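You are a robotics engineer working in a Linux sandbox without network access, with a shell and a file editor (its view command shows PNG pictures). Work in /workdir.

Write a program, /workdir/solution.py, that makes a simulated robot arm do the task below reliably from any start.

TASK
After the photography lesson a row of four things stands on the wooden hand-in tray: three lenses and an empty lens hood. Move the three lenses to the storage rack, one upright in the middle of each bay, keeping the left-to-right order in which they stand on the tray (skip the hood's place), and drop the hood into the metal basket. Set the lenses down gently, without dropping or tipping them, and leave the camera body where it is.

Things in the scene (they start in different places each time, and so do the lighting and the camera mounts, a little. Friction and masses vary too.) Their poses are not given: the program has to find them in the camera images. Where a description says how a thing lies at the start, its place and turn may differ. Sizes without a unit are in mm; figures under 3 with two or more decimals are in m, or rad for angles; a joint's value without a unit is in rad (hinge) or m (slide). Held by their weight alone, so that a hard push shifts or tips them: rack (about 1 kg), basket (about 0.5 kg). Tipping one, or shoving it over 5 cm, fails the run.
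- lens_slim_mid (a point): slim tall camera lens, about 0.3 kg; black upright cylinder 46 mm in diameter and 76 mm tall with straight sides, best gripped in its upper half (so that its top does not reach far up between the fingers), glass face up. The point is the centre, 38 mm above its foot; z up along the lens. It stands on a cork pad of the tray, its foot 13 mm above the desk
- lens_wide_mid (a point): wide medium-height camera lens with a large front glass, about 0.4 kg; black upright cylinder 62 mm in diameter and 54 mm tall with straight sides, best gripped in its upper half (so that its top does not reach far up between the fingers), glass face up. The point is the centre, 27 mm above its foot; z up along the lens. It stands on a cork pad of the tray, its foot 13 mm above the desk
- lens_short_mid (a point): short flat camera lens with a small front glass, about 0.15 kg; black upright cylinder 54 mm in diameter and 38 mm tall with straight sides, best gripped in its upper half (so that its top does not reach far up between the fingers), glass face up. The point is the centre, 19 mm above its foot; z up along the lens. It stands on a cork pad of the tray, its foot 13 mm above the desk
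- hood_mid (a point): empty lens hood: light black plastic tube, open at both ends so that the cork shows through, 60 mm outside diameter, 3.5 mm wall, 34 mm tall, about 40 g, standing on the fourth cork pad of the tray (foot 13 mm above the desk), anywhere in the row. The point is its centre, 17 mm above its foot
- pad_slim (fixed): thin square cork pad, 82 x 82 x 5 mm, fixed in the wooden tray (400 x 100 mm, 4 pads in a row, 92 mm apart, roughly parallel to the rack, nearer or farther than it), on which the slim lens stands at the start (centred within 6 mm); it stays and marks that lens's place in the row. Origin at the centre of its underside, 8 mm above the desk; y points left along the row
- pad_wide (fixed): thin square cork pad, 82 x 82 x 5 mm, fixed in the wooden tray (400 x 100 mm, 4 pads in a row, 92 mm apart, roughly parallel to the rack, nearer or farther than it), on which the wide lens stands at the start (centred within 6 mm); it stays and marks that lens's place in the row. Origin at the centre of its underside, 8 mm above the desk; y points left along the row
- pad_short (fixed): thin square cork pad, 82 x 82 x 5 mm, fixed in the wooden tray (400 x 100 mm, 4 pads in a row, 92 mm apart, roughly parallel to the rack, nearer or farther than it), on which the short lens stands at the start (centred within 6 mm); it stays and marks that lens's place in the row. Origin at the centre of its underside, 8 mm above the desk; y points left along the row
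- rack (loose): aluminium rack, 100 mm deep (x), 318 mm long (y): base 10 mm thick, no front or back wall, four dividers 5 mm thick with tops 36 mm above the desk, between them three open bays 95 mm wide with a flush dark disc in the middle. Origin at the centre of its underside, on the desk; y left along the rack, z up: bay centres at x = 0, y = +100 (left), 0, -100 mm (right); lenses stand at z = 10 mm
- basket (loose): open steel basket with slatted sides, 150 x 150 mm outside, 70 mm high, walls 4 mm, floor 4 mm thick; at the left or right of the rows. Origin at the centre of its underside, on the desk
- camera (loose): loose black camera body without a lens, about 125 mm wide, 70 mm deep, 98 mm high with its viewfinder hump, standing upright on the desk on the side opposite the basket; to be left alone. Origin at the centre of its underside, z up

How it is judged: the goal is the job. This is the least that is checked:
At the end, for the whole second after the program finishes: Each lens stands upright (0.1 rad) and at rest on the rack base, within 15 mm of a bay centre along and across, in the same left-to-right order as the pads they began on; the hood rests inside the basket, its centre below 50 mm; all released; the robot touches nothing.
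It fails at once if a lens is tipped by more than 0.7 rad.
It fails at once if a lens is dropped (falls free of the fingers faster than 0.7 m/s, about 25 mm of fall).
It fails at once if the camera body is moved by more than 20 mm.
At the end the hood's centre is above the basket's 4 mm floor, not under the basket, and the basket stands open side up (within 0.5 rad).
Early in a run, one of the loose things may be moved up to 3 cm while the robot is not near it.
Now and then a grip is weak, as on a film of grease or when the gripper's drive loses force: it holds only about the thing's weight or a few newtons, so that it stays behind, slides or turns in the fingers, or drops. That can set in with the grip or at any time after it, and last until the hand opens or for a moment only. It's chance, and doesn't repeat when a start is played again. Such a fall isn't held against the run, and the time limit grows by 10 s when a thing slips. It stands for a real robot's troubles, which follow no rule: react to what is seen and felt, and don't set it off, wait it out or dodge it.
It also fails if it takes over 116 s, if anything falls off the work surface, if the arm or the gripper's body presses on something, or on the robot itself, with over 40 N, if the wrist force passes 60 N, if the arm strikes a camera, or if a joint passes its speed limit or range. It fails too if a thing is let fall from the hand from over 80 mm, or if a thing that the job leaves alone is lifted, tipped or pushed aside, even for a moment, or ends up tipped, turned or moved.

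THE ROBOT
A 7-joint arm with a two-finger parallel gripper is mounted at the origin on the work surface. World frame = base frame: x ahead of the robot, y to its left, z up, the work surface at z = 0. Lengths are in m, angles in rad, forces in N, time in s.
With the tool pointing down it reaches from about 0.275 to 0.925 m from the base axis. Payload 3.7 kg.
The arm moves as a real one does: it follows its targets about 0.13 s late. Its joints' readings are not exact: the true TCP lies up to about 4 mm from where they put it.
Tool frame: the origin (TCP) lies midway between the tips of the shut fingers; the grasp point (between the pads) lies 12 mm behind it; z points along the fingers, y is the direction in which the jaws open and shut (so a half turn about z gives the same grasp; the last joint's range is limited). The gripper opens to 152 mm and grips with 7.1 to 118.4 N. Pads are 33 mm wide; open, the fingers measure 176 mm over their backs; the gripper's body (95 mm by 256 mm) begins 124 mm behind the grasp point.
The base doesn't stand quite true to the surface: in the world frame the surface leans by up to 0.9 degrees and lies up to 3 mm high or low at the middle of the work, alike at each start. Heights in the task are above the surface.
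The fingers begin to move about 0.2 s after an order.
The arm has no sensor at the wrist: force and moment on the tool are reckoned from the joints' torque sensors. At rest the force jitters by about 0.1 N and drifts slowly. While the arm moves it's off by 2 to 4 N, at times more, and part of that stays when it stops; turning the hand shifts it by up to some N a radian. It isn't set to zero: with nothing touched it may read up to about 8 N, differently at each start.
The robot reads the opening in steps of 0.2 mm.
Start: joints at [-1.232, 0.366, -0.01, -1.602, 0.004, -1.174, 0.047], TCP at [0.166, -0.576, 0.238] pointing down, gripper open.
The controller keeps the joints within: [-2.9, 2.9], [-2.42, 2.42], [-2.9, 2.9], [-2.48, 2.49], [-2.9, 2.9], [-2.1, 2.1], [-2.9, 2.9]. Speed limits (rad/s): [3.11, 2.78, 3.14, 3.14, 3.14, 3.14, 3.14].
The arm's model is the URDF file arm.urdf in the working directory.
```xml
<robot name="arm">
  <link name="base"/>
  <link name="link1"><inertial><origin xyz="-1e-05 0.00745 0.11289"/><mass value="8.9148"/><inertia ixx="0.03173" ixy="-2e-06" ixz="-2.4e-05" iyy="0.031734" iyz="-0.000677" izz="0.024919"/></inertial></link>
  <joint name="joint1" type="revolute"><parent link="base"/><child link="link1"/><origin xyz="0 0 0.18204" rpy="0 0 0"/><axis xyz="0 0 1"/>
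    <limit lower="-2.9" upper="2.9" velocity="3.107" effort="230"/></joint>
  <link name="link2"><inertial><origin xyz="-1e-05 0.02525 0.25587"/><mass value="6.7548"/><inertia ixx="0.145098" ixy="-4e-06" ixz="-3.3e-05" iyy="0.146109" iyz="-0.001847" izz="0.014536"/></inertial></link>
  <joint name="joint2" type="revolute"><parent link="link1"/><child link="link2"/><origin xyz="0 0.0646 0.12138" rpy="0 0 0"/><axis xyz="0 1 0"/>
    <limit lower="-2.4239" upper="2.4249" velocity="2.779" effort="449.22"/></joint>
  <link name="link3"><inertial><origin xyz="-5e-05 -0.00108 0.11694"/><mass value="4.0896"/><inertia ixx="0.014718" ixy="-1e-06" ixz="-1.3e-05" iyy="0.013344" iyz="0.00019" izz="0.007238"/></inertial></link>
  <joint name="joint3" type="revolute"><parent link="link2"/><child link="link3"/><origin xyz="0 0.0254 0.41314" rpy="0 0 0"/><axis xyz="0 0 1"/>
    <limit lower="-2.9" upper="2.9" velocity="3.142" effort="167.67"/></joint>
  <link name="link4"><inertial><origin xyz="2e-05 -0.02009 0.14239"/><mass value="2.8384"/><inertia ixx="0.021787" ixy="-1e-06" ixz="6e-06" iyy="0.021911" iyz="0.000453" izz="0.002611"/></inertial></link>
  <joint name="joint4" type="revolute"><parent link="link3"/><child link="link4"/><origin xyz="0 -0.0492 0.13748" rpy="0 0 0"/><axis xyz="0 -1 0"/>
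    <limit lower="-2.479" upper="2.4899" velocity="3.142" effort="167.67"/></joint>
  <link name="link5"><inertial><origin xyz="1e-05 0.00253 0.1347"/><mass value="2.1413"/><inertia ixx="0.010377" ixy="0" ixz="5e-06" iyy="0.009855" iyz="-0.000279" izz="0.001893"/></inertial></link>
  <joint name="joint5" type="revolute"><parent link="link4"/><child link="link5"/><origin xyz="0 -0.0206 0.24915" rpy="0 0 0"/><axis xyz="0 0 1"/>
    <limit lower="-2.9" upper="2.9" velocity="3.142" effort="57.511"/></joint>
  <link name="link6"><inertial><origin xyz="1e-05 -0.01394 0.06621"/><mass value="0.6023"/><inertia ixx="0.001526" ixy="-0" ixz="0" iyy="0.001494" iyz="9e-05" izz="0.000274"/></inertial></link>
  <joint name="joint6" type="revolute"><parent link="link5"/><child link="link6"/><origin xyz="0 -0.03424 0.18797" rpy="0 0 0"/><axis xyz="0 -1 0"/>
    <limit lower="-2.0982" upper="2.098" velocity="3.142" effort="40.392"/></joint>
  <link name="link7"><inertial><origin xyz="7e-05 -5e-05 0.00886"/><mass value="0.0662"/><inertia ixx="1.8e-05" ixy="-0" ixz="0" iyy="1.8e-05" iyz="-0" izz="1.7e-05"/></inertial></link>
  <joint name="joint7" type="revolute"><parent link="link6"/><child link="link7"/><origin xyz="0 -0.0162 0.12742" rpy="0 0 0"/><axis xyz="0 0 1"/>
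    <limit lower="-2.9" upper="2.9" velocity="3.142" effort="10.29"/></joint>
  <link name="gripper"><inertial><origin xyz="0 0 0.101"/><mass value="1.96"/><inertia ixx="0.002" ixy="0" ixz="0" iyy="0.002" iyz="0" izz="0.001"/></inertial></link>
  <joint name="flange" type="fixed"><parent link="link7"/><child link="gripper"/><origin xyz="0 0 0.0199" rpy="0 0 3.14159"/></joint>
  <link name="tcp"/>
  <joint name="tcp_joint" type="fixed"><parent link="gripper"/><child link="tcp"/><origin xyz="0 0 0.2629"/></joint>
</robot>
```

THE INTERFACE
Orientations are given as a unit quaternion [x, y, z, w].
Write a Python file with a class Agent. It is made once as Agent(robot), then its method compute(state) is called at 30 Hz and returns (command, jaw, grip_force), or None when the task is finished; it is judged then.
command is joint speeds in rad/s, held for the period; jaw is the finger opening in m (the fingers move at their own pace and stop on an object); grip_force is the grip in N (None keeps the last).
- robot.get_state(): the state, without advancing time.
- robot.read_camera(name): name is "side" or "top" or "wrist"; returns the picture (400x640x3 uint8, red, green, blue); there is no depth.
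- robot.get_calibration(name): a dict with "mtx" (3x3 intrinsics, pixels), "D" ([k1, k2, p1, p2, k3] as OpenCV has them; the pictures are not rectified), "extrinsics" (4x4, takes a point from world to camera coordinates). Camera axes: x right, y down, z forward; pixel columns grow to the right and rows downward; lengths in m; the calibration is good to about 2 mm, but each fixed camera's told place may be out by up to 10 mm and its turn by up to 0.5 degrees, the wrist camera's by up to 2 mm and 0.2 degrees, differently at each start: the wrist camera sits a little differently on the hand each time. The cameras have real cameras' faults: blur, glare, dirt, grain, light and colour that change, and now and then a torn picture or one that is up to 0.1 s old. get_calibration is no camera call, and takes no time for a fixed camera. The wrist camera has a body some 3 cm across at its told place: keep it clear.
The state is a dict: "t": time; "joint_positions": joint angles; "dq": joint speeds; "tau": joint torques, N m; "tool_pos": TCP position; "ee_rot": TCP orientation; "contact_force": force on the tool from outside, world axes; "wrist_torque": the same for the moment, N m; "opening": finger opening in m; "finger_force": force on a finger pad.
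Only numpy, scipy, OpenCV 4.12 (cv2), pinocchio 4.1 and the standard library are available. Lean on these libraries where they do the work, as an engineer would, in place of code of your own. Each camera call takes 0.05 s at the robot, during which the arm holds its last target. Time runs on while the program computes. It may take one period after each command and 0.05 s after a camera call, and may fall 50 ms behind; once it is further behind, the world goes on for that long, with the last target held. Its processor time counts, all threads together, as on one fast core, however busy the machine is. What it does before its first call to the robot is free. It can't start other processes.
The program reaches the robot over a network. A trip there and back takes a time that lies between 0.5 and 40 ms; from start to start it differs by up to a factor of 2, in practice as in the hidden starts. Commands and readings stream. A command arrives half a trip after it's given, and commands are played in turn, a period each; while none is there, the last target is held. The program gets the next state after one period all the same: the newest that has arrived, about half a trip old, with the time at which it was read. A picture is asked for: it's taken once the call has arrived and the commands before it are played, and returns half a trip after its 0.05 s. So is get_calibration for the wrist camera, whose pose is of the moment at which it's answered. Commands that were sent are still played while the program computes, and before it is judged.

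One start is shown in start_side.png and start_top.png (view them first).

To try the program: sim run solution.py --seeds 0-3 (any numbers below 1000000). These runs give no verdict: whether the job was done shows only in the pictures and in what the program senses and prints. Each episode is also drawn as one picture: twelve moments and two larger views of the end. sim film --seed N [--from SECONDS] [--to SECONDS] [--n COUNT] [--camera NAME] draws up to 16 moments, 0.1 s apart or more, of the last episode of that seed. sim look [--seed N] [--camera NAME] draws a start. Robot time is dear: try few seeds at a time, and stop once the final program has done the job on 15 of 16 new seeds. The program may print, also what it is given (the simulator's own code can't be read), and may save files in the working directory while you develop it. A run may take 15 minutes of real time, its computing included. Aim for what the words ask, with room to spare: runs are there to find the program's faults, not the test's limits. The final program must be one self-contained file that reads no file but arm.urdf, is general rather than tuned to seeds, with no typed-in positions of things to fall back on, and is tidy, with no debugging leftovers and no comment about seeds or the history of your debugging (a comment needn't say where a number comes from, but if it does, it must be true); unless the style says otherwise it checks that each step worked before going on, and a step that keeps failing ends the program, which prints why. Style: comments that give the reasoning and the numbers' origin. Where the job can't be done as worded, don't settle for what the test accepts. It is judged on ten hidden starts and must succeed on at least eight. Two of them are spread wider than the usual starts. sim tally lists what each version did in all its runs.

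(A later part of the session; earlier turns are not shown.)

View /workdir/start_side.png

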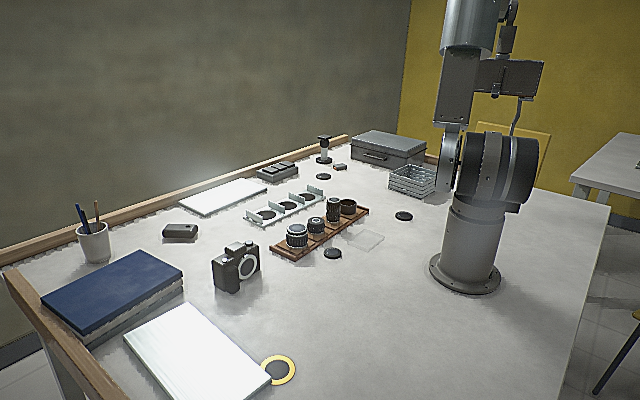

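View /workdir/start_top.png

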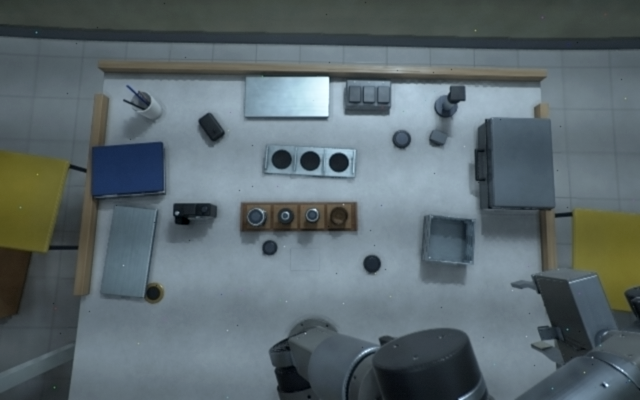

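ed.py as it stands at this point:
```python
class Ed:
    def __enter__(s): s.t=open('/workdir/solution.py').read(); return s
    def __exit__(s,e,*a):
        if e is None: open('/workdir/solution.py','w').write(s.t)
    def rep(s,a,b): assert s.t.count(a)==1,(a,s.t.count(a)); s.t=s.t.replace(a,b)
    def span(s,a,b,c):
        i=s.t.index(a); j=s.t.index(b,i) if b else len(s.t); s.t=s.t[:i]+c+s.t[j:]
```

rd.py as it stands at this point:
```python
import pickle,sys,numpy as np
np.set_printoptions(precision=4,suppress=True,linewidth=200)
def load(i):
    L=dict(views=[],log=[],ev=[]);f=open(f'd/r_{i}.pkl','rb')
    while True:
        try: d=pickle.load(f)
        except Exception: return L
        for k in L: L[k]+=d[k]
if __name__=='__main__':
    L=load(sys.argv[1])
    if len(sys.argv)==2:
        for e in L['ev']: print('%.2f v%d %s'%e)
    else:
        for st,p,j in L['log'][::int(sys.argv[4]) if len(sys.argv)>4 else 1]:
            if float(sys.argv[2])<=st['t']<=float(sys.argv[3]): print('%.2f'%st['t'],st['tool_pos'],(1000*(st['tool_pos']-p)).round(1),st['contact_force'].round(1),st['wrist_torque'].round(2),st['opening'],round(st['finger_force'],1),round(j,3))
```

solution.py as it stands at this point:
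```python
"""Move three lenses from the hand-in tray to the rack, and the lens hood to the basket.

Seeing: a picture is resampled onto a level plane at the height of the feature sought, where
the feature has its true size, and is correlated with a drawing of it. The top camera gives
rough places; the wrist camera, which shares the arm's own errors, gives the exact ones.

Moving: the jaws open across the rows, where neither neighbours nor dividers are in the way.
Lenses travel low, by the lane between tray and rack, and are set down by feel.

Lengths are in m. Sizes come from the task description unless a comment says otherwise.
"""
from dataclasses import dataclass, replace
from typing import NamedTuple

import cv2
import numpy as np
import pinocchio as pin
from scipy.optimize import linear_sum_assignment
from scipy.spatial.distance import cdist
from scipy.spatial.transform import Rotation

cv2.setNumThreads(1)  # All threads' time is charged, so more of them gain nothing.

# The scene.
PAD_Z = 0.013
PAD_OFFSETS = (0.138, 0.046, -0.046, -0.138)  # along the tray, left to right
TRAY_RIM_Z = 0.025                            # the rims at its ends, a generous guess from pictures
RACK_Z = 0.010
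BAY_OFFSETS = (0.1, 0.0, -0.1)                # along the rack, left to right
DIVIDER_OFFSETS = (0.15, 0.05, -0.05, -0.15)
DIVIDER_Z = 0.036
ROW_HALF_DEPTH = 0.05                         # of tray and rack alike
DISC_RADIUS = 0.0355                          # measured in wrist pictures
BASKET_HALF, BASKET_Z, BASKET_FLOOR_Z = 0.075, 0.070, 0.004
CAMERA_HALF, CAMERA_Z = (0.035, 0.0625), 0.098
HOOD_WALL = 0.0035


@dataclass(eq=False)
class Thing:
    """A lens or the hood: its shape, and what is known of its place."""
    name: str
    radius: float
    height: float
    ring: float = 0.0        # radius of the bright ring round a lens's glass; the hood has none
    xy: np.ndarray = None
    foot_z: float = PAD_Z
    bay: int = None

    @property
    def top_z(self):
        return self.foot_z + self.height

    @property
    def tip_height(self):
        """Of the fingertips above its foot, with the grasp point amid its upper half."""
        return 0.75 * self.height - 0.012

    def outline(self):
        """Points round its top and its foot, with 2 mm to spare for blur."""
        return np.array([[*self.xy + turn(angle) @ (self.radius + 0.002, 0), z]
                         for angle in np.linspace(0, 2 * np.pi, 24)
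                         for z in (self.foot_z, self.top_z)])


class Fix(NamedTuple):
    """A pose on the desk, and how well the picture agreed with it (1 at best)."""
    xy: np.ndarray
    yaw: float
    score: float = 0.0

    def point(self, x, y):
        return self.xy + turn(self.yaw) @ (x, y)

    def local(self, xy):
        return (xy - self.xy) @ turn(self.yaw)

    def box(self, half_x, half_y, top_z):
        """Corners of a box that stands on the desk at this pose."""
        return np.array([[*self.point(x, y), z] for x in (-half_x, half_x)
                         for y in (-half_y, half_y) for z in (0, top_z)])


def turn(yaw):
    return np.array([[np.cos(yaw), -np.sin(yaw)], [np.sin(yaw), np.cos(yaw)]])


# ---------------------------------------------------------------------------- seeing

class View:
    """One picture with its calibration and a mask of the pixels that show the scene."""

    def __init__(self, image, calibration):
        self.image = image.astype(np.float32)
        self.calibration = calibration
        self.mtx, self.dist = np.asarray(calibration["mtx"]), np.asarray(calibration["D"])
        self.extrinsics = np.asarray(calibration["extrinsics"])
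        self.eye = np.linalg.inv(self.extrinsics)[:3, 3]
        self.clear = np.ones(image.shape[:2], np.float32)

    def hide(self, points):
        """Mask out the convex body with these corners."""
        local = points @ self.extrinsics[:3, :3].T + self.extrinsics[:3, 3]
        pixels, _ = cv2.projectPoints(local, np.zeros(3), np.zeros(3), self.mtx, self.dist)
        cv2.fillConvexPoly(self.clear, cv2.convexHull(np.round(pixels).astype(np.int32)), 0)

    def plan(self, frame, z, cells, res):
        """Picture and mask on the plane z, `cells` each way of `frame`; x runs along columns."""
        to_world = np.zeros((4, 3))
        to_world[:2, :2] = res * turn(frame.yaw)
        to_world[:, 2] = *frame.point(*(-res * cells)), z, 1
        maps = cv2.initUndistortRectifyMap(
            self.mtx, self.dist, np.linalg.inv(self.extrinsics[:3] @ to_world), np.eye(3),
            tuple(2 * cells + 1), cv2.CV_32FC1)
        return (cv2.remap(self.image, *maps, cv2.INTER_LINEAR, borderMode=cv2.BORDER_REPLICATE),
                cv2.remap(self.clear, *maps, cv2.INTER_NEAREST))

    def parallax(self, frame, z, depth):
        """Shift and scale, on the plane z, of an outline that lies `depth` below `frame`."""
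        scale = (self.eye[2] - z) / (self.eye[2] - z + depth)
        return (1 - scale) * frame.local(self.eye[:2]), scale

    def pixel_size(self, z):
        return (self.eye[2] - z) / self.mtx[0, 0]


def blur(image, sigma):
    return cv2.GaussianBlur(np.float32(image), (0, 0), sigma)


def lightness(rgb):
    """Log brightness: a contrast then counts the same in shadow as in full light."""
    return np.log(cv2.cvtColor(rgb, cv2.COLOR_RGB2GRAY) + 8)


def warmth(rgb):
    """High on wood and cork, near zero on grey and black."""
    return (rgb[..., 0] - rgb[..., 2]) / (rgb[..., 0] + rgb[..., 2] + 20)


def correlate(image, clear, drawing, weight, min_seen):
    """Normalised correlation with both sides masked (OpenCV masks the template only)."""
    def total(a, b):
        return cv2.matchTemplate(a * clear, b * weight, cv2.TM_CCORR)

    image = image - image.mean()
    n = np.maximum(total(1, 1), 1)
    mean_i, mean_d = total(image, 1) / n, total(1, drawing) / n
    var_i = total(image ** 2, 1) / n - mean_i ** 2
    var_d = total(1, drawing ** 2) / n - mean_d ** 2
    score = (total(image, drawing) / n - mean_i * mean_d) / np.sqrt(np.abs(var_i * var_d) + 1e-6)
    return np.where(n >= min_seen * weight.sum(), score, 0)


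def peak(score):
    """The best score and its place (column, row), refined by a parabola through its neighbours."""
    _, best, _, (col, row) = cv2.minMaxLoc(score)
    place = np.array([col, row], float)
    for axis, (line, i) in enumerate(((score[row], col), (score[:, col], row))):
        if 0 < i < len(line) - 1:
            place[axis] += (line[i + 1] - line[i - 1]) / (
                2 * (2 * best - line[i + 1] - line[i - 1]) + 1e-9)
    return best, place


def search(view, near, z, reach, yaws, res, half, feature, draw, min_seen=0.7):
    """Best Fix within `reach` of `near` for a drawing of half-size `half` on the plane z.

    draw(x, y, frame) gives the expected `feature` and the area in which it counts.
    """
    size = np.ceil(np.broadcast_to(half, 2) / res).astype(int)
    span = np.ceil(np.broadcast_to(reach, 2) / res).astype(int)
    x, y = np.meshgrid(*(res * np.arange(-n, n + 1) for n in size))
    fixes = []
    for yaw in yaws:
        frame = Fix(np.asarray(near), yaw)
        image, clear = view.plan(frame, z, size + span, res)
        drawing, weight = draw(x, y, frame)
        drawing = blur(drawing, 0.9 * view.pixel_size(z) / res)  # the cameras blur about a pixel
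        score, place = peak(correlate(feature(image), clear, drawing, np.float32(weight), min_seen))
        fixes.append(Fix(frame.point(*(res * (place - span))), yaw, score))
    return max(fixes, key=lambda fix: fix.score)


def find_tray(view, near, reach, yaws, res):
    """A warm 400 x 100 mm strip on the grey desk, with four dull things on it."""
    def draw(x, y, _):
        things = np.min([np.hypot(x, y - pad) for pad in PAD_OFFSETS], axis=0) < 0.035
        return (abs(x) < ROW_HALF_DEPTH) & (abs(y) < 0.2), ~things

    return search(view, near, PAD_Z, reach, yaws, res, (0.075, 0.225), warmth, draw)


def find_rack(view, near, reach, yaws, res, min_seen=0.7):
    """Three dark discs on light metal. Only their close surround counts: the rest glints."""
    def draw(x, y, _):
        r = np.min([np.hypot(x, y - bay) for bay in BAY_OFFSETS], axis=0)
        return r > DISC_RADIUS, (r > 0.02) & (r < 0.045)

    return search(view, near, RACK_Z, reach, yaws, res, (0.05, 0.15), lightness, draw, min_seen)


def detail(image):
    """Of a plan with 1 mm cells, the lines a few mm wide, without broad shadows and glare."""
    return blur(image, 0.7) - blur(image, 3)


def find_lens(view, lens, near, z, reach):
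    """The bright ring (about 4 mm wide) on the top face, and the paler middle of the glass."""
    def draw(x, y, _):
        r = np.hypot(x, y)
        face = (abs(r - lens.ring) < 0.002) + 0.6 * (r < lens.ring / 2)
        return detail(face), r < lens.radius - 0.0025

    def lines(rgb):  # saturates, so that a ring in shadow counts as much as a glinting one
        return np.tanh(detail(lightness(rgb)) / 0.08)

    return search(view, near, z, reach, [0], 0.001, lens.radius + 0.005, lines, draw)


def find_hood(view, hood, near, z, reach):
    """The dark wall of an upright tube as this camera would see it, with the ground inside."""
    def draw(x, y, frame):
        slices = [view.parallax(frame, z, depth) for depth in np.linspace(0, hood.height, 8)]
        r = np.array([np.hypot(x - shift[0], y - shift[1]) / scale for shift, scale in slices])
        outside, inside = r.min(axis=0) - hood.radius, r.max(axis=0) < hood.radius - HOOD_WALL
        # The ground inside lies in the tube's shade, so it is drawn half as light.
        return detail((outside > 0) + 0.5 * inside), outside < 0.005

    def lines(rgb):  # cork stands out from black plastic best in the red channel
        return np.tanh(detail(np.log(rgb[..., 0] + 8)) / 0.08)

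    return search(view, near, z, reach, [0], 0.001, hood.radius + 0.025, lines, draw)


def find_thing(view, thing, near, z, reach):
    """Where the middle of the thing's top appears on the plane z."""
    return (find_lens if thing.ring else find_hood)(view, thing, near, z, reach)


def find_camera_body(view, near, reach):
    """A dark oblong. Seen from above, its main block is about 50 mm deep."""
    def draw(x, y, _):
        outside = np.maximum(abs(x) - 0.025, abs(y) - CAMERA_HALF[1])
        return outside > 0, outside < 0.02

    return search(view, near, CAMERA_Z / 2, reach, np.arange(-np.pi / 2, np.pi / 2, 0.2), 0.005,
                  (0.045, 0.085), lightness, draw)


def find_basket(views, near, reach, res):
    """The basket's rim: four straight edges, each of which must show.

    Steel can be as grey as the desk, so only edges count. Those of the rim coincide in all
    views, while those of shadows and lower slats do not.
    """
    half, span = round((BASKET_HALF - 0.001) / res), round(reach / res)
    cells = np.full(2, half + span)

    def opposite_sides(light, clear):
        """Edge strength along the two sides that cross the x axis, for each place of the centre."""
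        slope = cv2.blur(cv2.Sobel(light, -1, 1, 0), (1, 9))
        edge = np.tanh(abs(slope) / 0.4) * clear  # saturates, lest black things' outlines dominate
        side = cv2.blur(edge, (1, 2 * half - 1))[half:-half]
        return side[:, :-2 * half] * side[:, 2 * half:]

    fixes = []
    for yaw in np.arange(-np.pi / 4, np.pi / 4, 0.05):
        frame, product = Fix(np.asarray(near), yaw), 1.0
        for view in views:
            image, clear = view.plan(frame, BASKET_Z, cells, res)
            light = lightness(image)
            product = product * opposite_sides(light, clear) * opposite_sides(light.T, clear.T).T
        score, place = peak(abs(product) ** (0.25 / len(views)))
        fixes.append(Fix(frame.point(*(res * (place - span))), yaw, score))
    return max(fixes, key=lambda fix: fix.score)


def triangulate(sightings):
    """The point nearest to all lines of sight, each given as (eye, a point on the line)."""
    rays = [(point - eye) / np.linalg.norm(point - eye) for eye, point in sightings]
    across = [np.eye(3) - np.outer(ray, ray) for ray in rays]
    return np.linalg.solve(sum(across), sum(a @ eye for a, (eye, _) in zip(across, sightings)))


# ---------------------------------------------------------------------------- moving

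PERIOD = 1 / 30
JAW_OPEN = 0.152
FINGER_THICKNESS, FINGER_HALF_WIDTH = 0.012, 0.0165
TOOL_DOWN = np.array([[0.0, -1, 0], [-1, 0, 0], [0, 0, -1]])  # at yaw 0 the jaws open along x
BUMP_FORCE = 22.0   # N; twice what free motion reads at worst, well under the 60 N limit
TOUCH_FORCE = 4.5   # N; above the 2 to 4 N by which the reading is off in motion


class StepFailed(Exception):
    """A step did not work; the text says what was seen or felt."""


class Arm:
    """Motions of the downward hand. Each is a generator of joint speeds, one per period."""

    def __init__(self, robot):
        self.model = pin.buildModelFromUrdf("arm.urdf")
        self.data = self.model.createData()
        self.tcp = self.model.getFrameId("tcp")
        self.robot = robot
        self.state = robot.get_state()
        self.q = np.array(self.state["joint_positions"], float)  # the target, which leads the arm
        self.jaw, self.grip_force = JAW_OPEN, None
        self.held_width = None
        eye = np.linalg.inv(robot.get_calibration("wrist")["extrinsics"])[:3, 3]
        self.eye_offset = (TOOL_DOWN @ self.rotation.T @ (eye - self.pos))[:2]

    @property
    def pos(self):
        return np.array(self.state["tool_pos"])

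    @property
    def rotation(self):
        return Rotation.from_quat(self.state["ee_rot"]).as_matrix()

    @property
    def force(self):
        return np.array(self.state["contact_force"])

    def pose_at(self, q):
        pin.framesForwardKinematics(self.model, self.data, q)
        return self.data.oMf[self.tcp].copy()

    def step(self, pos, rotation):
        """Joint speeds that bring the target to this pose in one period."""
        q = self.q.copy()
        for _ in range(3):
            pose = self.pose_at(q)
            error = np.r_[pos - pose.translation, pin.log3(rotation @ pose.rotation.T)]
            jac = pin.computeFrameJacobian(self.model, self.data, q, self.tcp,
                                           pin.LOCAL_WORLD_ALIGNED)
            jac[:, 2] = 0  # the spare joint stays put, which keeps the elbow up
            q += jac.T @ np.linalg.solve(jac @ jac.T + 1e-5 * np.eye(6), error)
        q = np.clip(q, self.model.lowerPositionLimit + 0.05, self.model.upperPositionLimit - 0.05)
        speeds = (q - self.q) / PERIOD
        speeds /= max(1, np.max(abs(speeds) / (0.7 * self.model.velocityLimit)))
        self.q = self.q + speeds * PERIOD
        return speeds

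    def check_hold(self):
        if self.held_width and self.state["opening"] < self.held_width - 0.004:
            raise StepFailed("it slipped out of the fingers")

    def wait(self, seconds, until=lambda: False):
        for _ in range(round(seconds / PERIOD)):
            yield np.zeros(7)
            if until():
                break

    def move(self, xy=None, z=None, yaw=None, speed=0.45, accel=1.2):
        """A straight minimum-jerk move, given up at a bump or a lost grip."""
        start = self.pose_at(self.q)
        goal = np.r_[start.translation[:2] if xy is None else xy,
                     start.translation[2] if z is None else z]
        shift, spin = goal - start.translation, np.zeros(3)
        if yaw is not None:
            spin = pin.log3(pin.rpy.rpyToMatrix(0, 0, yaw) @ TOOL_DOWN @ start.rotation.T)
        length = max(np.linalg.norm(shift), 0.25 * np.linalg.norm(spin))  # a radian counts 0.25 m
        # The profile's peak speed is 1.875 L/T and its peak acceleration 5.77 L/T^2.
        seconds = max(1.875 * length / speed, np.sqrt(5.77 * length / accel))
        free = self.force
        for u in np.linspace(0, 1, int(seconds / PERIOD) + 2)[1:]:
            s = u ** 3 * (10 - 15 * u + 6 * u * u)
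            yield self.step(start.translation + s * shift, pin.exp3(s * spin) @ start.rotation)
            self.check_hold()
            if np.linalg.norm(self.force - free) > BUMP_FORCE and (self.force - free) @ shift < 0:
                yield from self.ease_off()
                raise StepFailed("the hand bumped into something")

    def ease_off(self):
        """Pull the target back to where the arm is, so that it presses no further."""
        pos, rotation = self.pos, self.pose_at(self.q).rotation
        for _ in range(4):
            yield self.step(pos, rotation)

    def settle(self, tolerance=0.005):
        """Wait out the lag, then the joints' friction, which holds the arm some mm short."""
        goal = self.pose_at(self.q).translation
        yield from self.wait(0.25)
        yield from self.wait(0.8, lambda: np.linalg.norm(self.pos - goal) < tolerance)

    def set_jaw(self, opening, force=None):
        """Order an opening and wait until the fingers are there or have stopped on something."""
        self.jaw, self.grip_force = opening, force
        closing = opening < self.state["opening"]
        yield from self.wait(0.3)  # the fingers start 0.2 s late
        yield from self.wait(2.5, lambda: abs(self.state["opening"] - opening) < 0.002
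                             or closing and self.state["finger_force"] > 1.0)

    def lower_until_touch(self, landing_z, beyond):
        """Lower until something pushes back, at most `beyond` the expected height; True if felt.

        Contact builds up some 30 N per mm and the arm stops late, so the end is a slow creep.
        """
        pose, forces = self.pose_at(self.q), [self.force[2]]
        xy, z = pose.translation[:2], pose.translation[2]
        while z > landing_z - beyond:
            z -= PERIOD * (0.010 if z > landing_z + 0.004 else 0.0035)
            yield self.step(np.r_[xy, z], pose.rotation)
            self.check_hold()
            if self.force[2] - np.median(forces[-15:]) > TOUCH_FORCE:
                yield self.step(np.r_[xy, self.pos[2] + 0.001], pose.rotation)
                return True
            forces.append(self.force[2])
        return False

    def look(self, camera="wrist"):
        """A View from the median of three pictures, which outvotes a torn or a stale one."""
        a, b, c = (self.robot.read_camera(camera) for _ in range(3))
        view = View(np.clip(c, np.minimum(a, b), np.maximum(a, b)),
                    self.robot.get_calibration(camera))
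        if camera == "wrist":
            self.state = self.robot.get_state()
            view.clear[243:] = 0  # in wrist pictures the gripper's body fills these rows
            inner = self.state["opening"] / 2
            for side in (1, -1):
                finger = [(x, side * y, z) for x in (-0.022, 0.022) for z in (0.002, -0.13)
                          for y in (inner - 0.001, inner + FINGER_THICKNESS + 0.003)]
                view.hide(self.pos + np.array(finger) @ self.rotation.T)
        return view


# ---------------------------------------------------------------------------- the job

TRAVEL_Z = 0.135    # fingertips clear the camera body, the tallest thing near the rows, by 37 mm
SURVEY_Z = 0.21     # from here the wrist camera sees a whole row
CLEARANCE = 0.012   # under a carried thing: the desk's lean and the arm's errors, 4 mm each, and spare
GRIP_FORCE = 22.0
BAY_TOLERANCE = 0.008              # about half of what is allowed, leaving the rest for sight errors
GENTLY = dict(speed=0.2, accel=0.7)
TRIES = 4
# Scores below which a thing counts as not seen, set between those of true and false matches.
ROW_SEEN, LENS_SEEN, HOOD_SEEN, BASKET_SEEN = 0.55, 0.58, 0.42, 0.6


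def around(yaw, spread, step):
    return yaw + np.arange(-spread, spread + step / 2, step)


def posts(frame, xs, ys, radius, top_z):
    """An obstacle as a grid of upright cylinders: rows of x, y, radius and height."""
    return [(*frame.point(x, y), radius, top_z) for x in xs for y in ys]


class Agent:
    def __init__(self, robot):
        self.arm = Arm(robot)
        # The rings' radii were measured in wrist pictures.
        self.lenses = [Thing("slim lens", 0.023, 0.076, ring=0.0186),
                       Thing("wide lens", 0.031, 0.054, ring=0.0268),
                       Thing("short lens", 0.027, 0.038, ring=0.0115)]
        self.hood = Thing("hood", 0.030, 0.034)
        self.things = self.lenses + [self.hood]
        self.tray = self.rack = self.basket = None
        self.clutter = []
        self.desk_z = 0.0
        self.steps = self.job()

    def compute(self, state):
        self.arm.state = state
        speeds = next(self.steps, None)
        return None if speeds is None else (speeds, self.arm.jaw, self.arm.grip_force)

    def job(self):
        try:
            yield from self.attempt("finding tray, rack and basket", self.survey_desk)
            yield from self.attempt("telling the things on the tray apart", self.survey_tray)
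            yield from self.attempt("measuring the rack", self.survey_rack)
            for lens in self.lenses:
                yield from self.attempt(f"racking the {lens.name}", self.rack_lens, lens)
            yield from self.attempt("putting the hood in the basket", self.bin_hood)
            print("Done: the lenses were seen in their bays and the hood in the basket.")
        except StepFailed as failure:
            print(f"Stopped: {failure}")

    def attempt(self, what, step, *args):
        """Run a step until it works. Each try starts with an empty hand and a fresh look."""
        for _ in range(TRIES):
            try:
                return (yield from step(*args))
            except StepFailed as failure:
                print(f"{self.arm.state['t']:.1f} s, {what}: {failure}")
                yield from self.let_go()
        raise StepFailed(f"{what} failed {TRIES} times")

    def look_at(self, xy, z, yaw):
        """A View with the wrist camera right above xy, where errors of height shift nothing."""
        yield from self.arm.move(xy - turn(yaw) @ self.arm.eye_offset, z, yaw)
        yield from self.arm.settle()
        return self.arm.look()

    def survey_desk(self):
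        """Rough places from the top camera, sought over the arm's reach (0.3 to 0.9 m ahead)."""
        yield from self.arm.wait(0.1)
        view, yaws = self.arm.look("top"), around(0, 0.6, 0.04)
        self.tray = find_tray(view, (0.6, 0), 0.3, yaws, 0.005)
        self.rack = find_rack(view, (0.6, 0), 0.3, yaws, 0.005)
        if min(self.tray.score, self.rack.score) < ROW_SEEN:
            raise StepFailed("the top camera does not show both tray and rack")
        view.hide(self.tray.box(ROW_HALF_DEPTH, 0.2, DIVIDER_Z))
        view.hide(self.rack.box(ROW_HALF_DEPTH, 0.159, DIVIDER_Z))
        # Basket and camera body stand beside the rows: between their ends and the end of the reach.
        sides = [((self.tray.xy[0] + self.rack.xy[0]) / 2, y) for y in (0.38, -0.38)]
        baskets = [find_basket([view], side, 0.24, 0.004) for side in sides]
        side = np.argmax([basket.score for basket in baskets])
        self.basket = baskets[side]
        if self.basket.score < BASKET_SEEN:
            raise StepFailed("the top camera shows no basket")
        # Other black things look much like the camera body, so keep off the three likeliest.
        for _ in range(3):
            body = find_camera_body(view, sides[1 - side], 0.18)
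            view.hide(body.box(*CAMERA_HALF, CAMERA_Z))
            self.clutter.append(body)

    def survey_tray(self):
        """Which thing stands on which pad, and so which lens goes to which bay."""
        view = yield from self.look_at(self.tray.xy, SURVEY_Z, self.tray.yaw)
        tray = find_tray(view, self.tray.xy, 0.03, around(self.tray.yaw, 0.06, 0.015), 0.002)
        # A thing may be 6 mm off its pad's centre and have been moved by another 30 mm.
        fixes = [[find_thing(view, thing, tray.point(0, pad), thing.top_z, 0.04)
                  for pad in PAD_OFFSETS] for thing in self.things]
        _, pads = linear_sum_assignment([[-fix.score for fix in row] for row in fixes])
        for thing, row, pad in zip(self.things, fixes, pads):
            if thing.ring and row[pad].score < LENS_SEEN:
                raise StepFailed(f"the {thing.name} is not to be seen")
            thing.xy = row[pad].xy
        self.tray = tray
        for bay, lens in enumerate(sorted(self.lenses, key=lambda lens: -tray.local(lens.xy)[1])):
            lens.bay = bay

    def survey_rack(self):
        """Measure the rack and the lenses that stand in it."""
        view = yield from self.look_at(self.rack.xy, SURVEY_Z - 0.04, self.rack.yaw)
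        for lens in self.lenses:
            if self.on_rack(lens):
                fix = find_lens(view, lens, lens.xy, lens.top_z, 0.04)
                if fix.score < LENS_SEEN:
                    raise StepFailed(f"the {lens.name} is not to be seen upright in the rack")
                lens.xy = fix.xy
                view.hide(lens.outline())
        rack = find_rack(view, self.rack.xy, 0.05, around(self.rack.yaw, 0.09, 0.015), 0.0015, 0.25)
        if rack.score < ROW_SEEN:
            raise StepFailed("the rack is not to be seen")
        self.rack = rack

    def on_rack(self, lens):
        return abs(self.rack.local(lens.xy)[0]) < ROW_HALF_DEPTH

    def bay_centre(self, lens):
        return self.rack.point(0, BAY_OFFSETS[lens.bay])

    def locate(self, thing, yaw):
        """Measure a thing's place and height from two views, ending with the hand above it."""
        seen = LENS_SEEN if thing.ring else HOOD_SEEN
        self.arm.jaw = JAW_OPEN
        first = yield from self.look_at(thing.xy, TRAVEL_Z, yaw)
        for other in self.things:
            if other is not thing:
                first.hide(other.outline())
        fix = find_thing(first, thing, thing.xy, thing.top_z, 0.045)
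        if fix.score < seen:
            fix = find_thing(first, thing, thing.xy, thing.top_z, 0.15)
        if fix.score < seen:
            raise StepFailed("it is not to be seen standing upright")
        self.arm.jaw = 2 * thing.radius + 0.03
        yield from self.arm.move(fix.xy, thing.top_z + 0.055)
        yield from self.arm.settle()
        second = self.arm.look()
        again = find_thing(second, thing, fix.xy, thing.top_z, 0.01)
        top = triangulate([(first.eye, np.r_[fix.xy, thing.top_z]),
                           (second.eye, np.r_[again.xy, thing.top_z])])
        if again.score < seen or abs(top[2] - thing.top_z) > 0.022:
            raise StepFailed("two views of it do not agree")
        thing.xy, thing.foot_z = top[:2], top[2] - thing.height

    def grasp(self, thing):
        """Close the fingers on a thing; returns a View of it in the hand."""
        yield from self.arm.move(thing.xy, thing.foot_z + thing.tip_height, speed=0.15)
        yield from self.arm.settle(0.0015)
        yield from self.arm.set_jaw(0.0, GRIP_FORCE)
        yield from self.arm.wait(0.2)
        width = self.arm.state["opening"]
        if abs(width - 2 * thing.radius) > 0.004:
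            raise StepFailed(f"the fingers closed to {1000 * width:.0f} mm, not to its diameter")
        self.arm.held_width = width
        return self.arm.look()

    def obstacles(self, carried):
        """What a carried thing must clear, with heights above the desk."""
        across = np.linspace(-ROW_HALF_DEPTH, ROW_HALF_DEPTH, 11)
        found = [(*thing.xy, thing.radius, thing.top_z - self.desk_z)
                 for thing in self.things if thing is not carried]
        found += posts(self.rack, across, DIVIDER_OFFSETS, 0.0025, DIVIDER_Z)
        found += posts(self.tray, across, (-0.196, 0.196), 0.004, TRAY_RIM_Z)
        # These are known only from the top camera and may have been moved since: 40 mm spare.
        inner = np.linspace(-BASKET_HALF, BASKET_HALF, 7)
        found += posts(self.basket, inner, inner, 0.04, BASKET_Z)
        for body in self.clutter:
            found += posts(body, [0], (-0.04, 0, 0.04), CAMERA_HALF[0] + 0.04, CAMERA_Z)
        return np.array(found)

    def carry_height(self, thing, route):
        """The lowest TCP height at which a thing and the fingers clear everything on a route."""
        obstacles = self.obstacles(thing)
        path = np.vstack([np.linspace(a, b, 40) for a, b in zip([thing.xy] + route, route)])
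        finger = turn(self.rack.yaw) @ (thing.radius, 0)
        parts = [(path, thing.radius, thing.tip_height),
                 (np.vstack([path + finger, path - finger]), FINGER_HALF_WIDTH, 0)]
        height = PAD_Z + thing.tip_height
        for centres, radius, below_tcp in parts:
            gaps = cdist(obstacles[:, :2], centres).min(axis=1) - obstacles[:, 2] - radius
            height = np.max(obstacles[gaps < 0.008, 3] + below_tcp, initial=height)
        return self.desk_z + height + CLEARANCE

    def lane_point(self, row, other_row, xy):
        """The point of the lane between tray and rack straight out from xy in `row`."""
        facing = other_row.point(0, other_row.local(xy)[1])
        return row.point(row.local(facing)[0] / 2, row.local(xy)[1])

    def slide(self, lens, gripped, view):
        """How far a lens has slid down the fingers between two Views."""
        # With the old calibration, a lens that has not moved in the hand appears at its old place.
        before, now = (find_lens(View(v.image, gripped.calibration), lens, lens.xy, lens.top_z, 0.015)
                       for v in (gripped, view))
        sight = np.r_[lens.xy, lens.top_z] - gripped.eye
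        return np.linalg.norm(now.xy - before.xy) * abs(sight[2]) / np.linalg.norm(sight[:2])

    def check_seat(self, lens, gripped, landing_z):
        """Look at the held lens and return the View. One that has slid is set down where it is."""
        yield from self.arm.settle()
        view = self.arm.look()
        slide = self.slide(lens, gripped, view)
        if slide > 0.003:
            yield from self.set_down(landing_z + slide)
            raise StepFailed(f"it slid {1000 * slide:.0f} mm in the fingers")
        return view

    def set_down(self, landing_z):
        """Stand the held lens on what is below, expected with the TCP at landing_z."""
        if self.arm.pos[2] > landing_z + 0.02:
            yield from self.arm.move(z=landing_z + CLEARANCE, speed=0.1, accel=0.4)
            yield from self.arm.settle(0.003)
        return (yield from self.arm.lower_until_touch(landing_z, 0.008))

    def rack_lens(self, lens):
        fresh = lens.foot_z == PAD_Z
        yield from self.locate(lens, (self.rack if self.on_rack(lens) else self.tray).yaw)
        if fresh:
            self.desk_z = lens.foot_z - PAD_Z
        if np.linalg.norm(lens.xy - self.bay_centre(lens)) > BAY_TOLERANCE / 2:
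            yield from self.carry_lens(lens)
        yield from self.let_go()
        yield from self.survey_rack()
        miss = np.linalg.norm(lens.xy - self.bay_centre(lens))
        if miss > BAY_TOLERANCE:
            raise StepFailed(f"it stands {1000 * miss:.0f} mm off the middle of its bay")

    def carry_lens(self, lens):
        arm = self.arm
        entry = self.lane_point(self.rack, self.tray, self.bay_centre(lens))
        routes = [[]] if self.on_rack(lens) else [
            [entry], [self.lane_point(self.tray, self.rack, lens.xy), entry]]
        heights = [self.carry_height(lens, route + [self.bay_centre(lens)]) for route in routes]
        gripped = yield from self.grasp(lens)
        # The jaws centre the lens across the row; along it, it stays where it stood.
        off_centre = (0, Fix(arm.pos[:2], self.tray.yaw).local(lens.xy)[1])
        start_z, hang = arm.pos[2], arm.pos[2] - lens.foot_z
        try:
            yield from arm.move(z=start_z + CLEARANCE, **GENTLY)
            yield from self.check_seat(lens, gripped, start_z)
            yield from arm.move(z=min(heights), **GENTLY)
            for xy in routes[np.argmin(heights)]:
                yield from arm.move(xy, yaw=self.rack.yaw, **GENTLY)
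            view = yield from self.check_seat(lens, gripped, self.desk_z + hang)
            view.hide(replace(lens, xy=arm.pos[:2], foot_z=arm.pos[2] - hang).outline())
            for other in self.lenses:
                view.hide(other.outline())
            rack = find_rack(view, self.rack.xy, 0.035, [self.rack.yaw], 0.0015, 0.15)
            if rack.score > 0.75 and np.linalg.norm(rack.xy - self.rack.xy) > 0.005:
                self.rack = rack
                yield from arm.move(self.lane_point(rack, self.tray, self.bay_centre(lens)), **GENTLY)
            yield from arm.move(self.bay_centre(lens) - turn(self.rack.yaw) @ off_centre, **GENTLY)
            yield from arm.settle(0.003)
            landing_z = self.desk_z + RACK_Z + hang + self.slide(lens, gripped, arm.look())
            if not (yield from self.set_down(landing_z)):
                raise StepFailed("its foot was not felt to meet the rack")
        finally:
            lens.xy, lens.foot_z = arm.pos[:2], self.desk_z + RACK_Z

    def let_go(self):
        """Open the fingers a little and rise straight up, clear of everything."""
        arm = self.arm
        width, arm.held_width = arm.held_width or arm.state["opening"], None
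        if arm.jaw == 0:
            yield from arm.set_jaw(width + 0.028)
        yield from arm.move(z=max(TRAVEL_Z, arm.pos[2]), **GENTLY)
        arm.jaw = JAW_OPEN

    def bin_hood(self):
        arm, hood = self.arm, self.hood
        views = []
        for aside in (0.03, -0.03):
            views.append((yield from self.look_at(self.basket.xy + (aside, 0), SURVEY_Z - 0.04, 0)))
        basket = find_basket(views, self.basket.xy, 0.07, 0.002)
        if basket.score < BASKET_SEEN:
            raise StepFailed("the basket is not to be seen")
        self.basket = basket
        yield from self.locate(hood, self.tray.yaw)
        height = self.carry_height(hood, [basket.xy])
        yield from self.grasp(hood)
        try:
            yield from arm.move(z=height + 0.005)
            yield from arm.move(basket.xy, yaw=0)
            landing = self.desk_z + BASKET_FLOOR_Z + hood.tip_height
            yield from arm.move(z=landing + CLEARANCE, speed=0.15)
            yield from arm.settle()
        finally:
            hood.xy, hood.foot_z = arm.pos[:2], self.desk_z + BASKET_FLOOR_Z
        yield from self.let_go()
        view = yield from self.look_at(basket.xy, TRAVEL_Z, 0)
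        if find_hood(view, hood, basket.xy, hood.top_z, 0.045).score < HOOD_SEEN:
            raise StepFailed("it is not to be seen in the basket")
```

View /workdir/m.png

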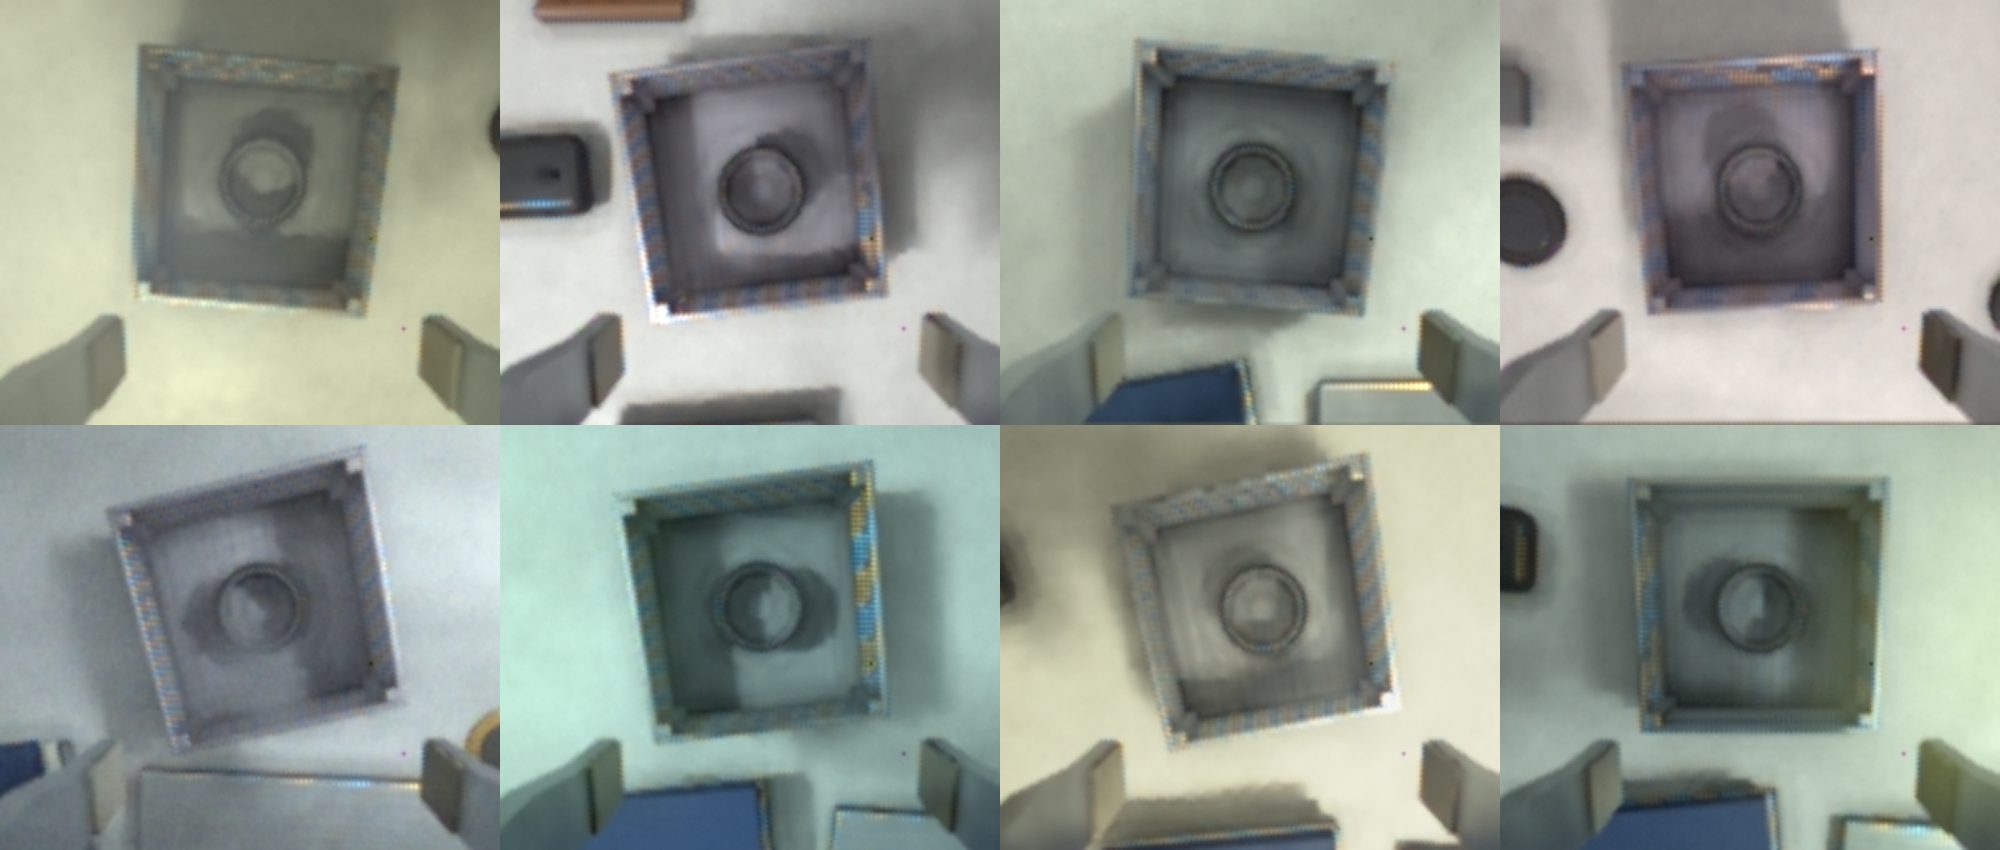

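```bash
cd /workdir; python3 - <<'E'
from ed import Ed
with Ed() as e:
    e.span("def find_hood","def find_thing",'''def find_hood(view, hood, near, z, reach):
    """The dark wall of an upright tube as this camera would see it, with the ground inside."""
    def draw(rim_light, x, y, frame):
        slices = [view.parallax(frame, z, depth) for depth in np.linspace(0, hood.height, 8)]
        r = np.array([np.hypot(x - shift[0], y - shift[1]) / scale for shift, scale in slices])
        outside, inside = r.min(axis=0) - hood.radius, r.max(axis=0) < hood.radius - HOOD_WALL
        rim = abs(r[0] - hood.radius + HOOD_WALL / 2) < 0.001
        # The ground inside lies in the tube's shade, so it is drawn less light.
        return detail((outside > 0.001) + 0.7 * inside + rim_light * rim), outside < 0.005

    def lines(rgb):  # cork stands out from black plastic best in the red channel
        return np.tanh(detail(np.log(rgb[..., 0] + 8)) / 0.08)

    # The rim's sheen is darker than cork, but lighter than the basket's shaded floor.
    return best(search(view, near, z, reach, [0], 0.001, hood.radius + 0.025, lines,
                       partial(draw, rim_light)) for rim_light in (0.5, 1.5, 2.5))


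''')
    e.t=e.t.replace("max(fixes, key=lambda fix: fix.score)","best(fixes)")
    e.rep("def turn(yaw):","def best(fixes):\n    return max(fixes, key=lambda fix: fix.score)\n\n\ndef turn(yaw):")
    e.rep("from typing","from functools import partial\nfrom typing")
    e.rep("_, best, _, (col","_, top, _, (col");e.rep("(2 * best -","(2 * top -");e.rep("return best, place","return top, place")
E
cat > v5.py <<'E'
from solution import *
from rd import *
import re
h=Thing('hood',.03,.034)
for i in sys.argv[1:]:
    L=load(i);o=[]
    b=[np.array(re.search(r'\[(.*)\]',e)[1].split(),float) for t,vi,e in L['ev'] if 'find_basket' in e and vi>0][0]
    ev=[(vi,np.array(re.search(r'\[(.*)\]',e)[1].split(),float)) for t,vi,e in L['ev'] if 'find_hood' in e][:7]
    for k,(vi,xy) in enumerate(ev):
        _,im,cal,cl,st=L['views'][vi];v=View(im,cal);v.clear=np.float32(cl)
        if k==6: xy=b
        f=find_hood(v,h,xy,.047 if k<6 else .04,.04);o.append((round(f.score,2),(1000*(f.xy-xy)).round(1)) if k>3 else round(f.score,2))
        if k in(4,6):
            h.xy=f.xy;v.hide(h.outline());o.append(('false',round(find_hood(v,h,xy,.047,.15).score,2)))
    print(i,*o)
    print('   rack',[e.split()[-1] for t,vi,e in L['ev'] if 'find_rack' in e],'basket',[e.split()[-1] for t,vi,e in L['ev'] if 'find_bask' in e])
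E
python3 v5.py 3716547 1912839 1484074 1916798 4158276 2262543 2617305 0145552
```

```text
3716547 0.24 0.36 0.54 0.69 (0.65, array([-0.2, -0.6])) ('false', 0.34) (0.48, array([-0.7, -1.1])) (0.5, array([-3.8, -7. ])) ('false', 0.35)
   rack ['0.92', '0.9', '0.92', '0.85', '0.87', '0.74', '0.77', '0.68'] basket ['0.98', '0.73', '0.89']
1912839 0.41 0.56 0.56 0.22 (0.55, array([-0.3, -0.1])) ('false', 0.33) (0.45, array([-1. , -0.1])) (0.58, array([-4.9,  1.5])) ('false', 0.32)
   rack ['0.88', '0.89', '0.85', '0.92', '0.91', '0.88', '0.92', '0.81'] basket ['0.98', '0.74', '0.87']
1484074 0.49 0.3 0.58 0.37 (0.61, array([0.6, 0.2])) ('false', 0.49) (0.48, array([0.9, 0.4])) (0.39, array([4.7, 3.6])) ('false', 0.39)
   rack ['0.88', '0.97', '0.95', '0.96', '0.94', '0.95', '0.94', '0.93'] basket ['0.94', '0.67', '0.84', '0.84', '0.84', '0.82']
1916798 0.28 0.53 0.57 0.33 (0.63, array([ 0.1, -0.6])) ('false', 0.39) (0.42, array([ 0.7, -0.7])) (0.38, array([-0.3, -4.9])) ('false', 0.4)
   rack ['0.86', '0.85', '0.97', '0.84', '0.84', '0.78', '0.76', '0.82'] basket ['0.69', '0.96', '0.85', '0.89', '0.87', '0.86']
4158276 0.37 0.69 0.57 0.31 (0.54, array([0.9, 1. ])) ('false', 0.47) (0.49, array([ 0.9, -0.9])) (0.32, array([ 4.1, -2.6])) ('false', 0.31)
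   rack ['0.91', '0.9', '0.88', '0.89', '0.83', '0.91', '0.93', '0.84'] basket ['0.93', '0.68', '0.86', '0.91', '0.9', '0.9']
2262543 0.61 0.56 0.41 0.27 (0.58, array([-0.4,  0.1])) ('false', 0.32) (0.4, array([-1.4, -0.7])) (0.53, array([-4.8, -3. ])) ('false', 0.34)
   rack ['0.91', '0.97', '0.96', '0.94', '0.96', '0.95', '0.91', '0.89'] basket ['0.93', '0.7', '0.91']
2617305 0.27 0.31 0.6 0.42 (0.65, array([ 0.1, -0.3])) ('false', 0.49) (0.48, array([ 0.1, -0.2])) (0.46, array([-2.3, -2.9])) ('false', 0.37)
   rack ['0.72', '0.9', '0.89', '0.92', '0.93', '0.87', '0.88', '0.75'] basket ['0.87', '0.54', '0.79']
0145552 0.67 0.3 0.55 0.31 (0.65, array([ 0.3, -0. ])) ('false', 0.36) (0.52, array([0.9, 0.5])) (0.61, array([ 3.9, -1.8])) ('false', 0.44)
   rack ['0.93', '0.93', '0.78', '0.9', '0.64', '0.91', '0.9', '0.83'] basket ['0.96', '0.61', '0.86', '0.88', '0.91', '0.9']
```

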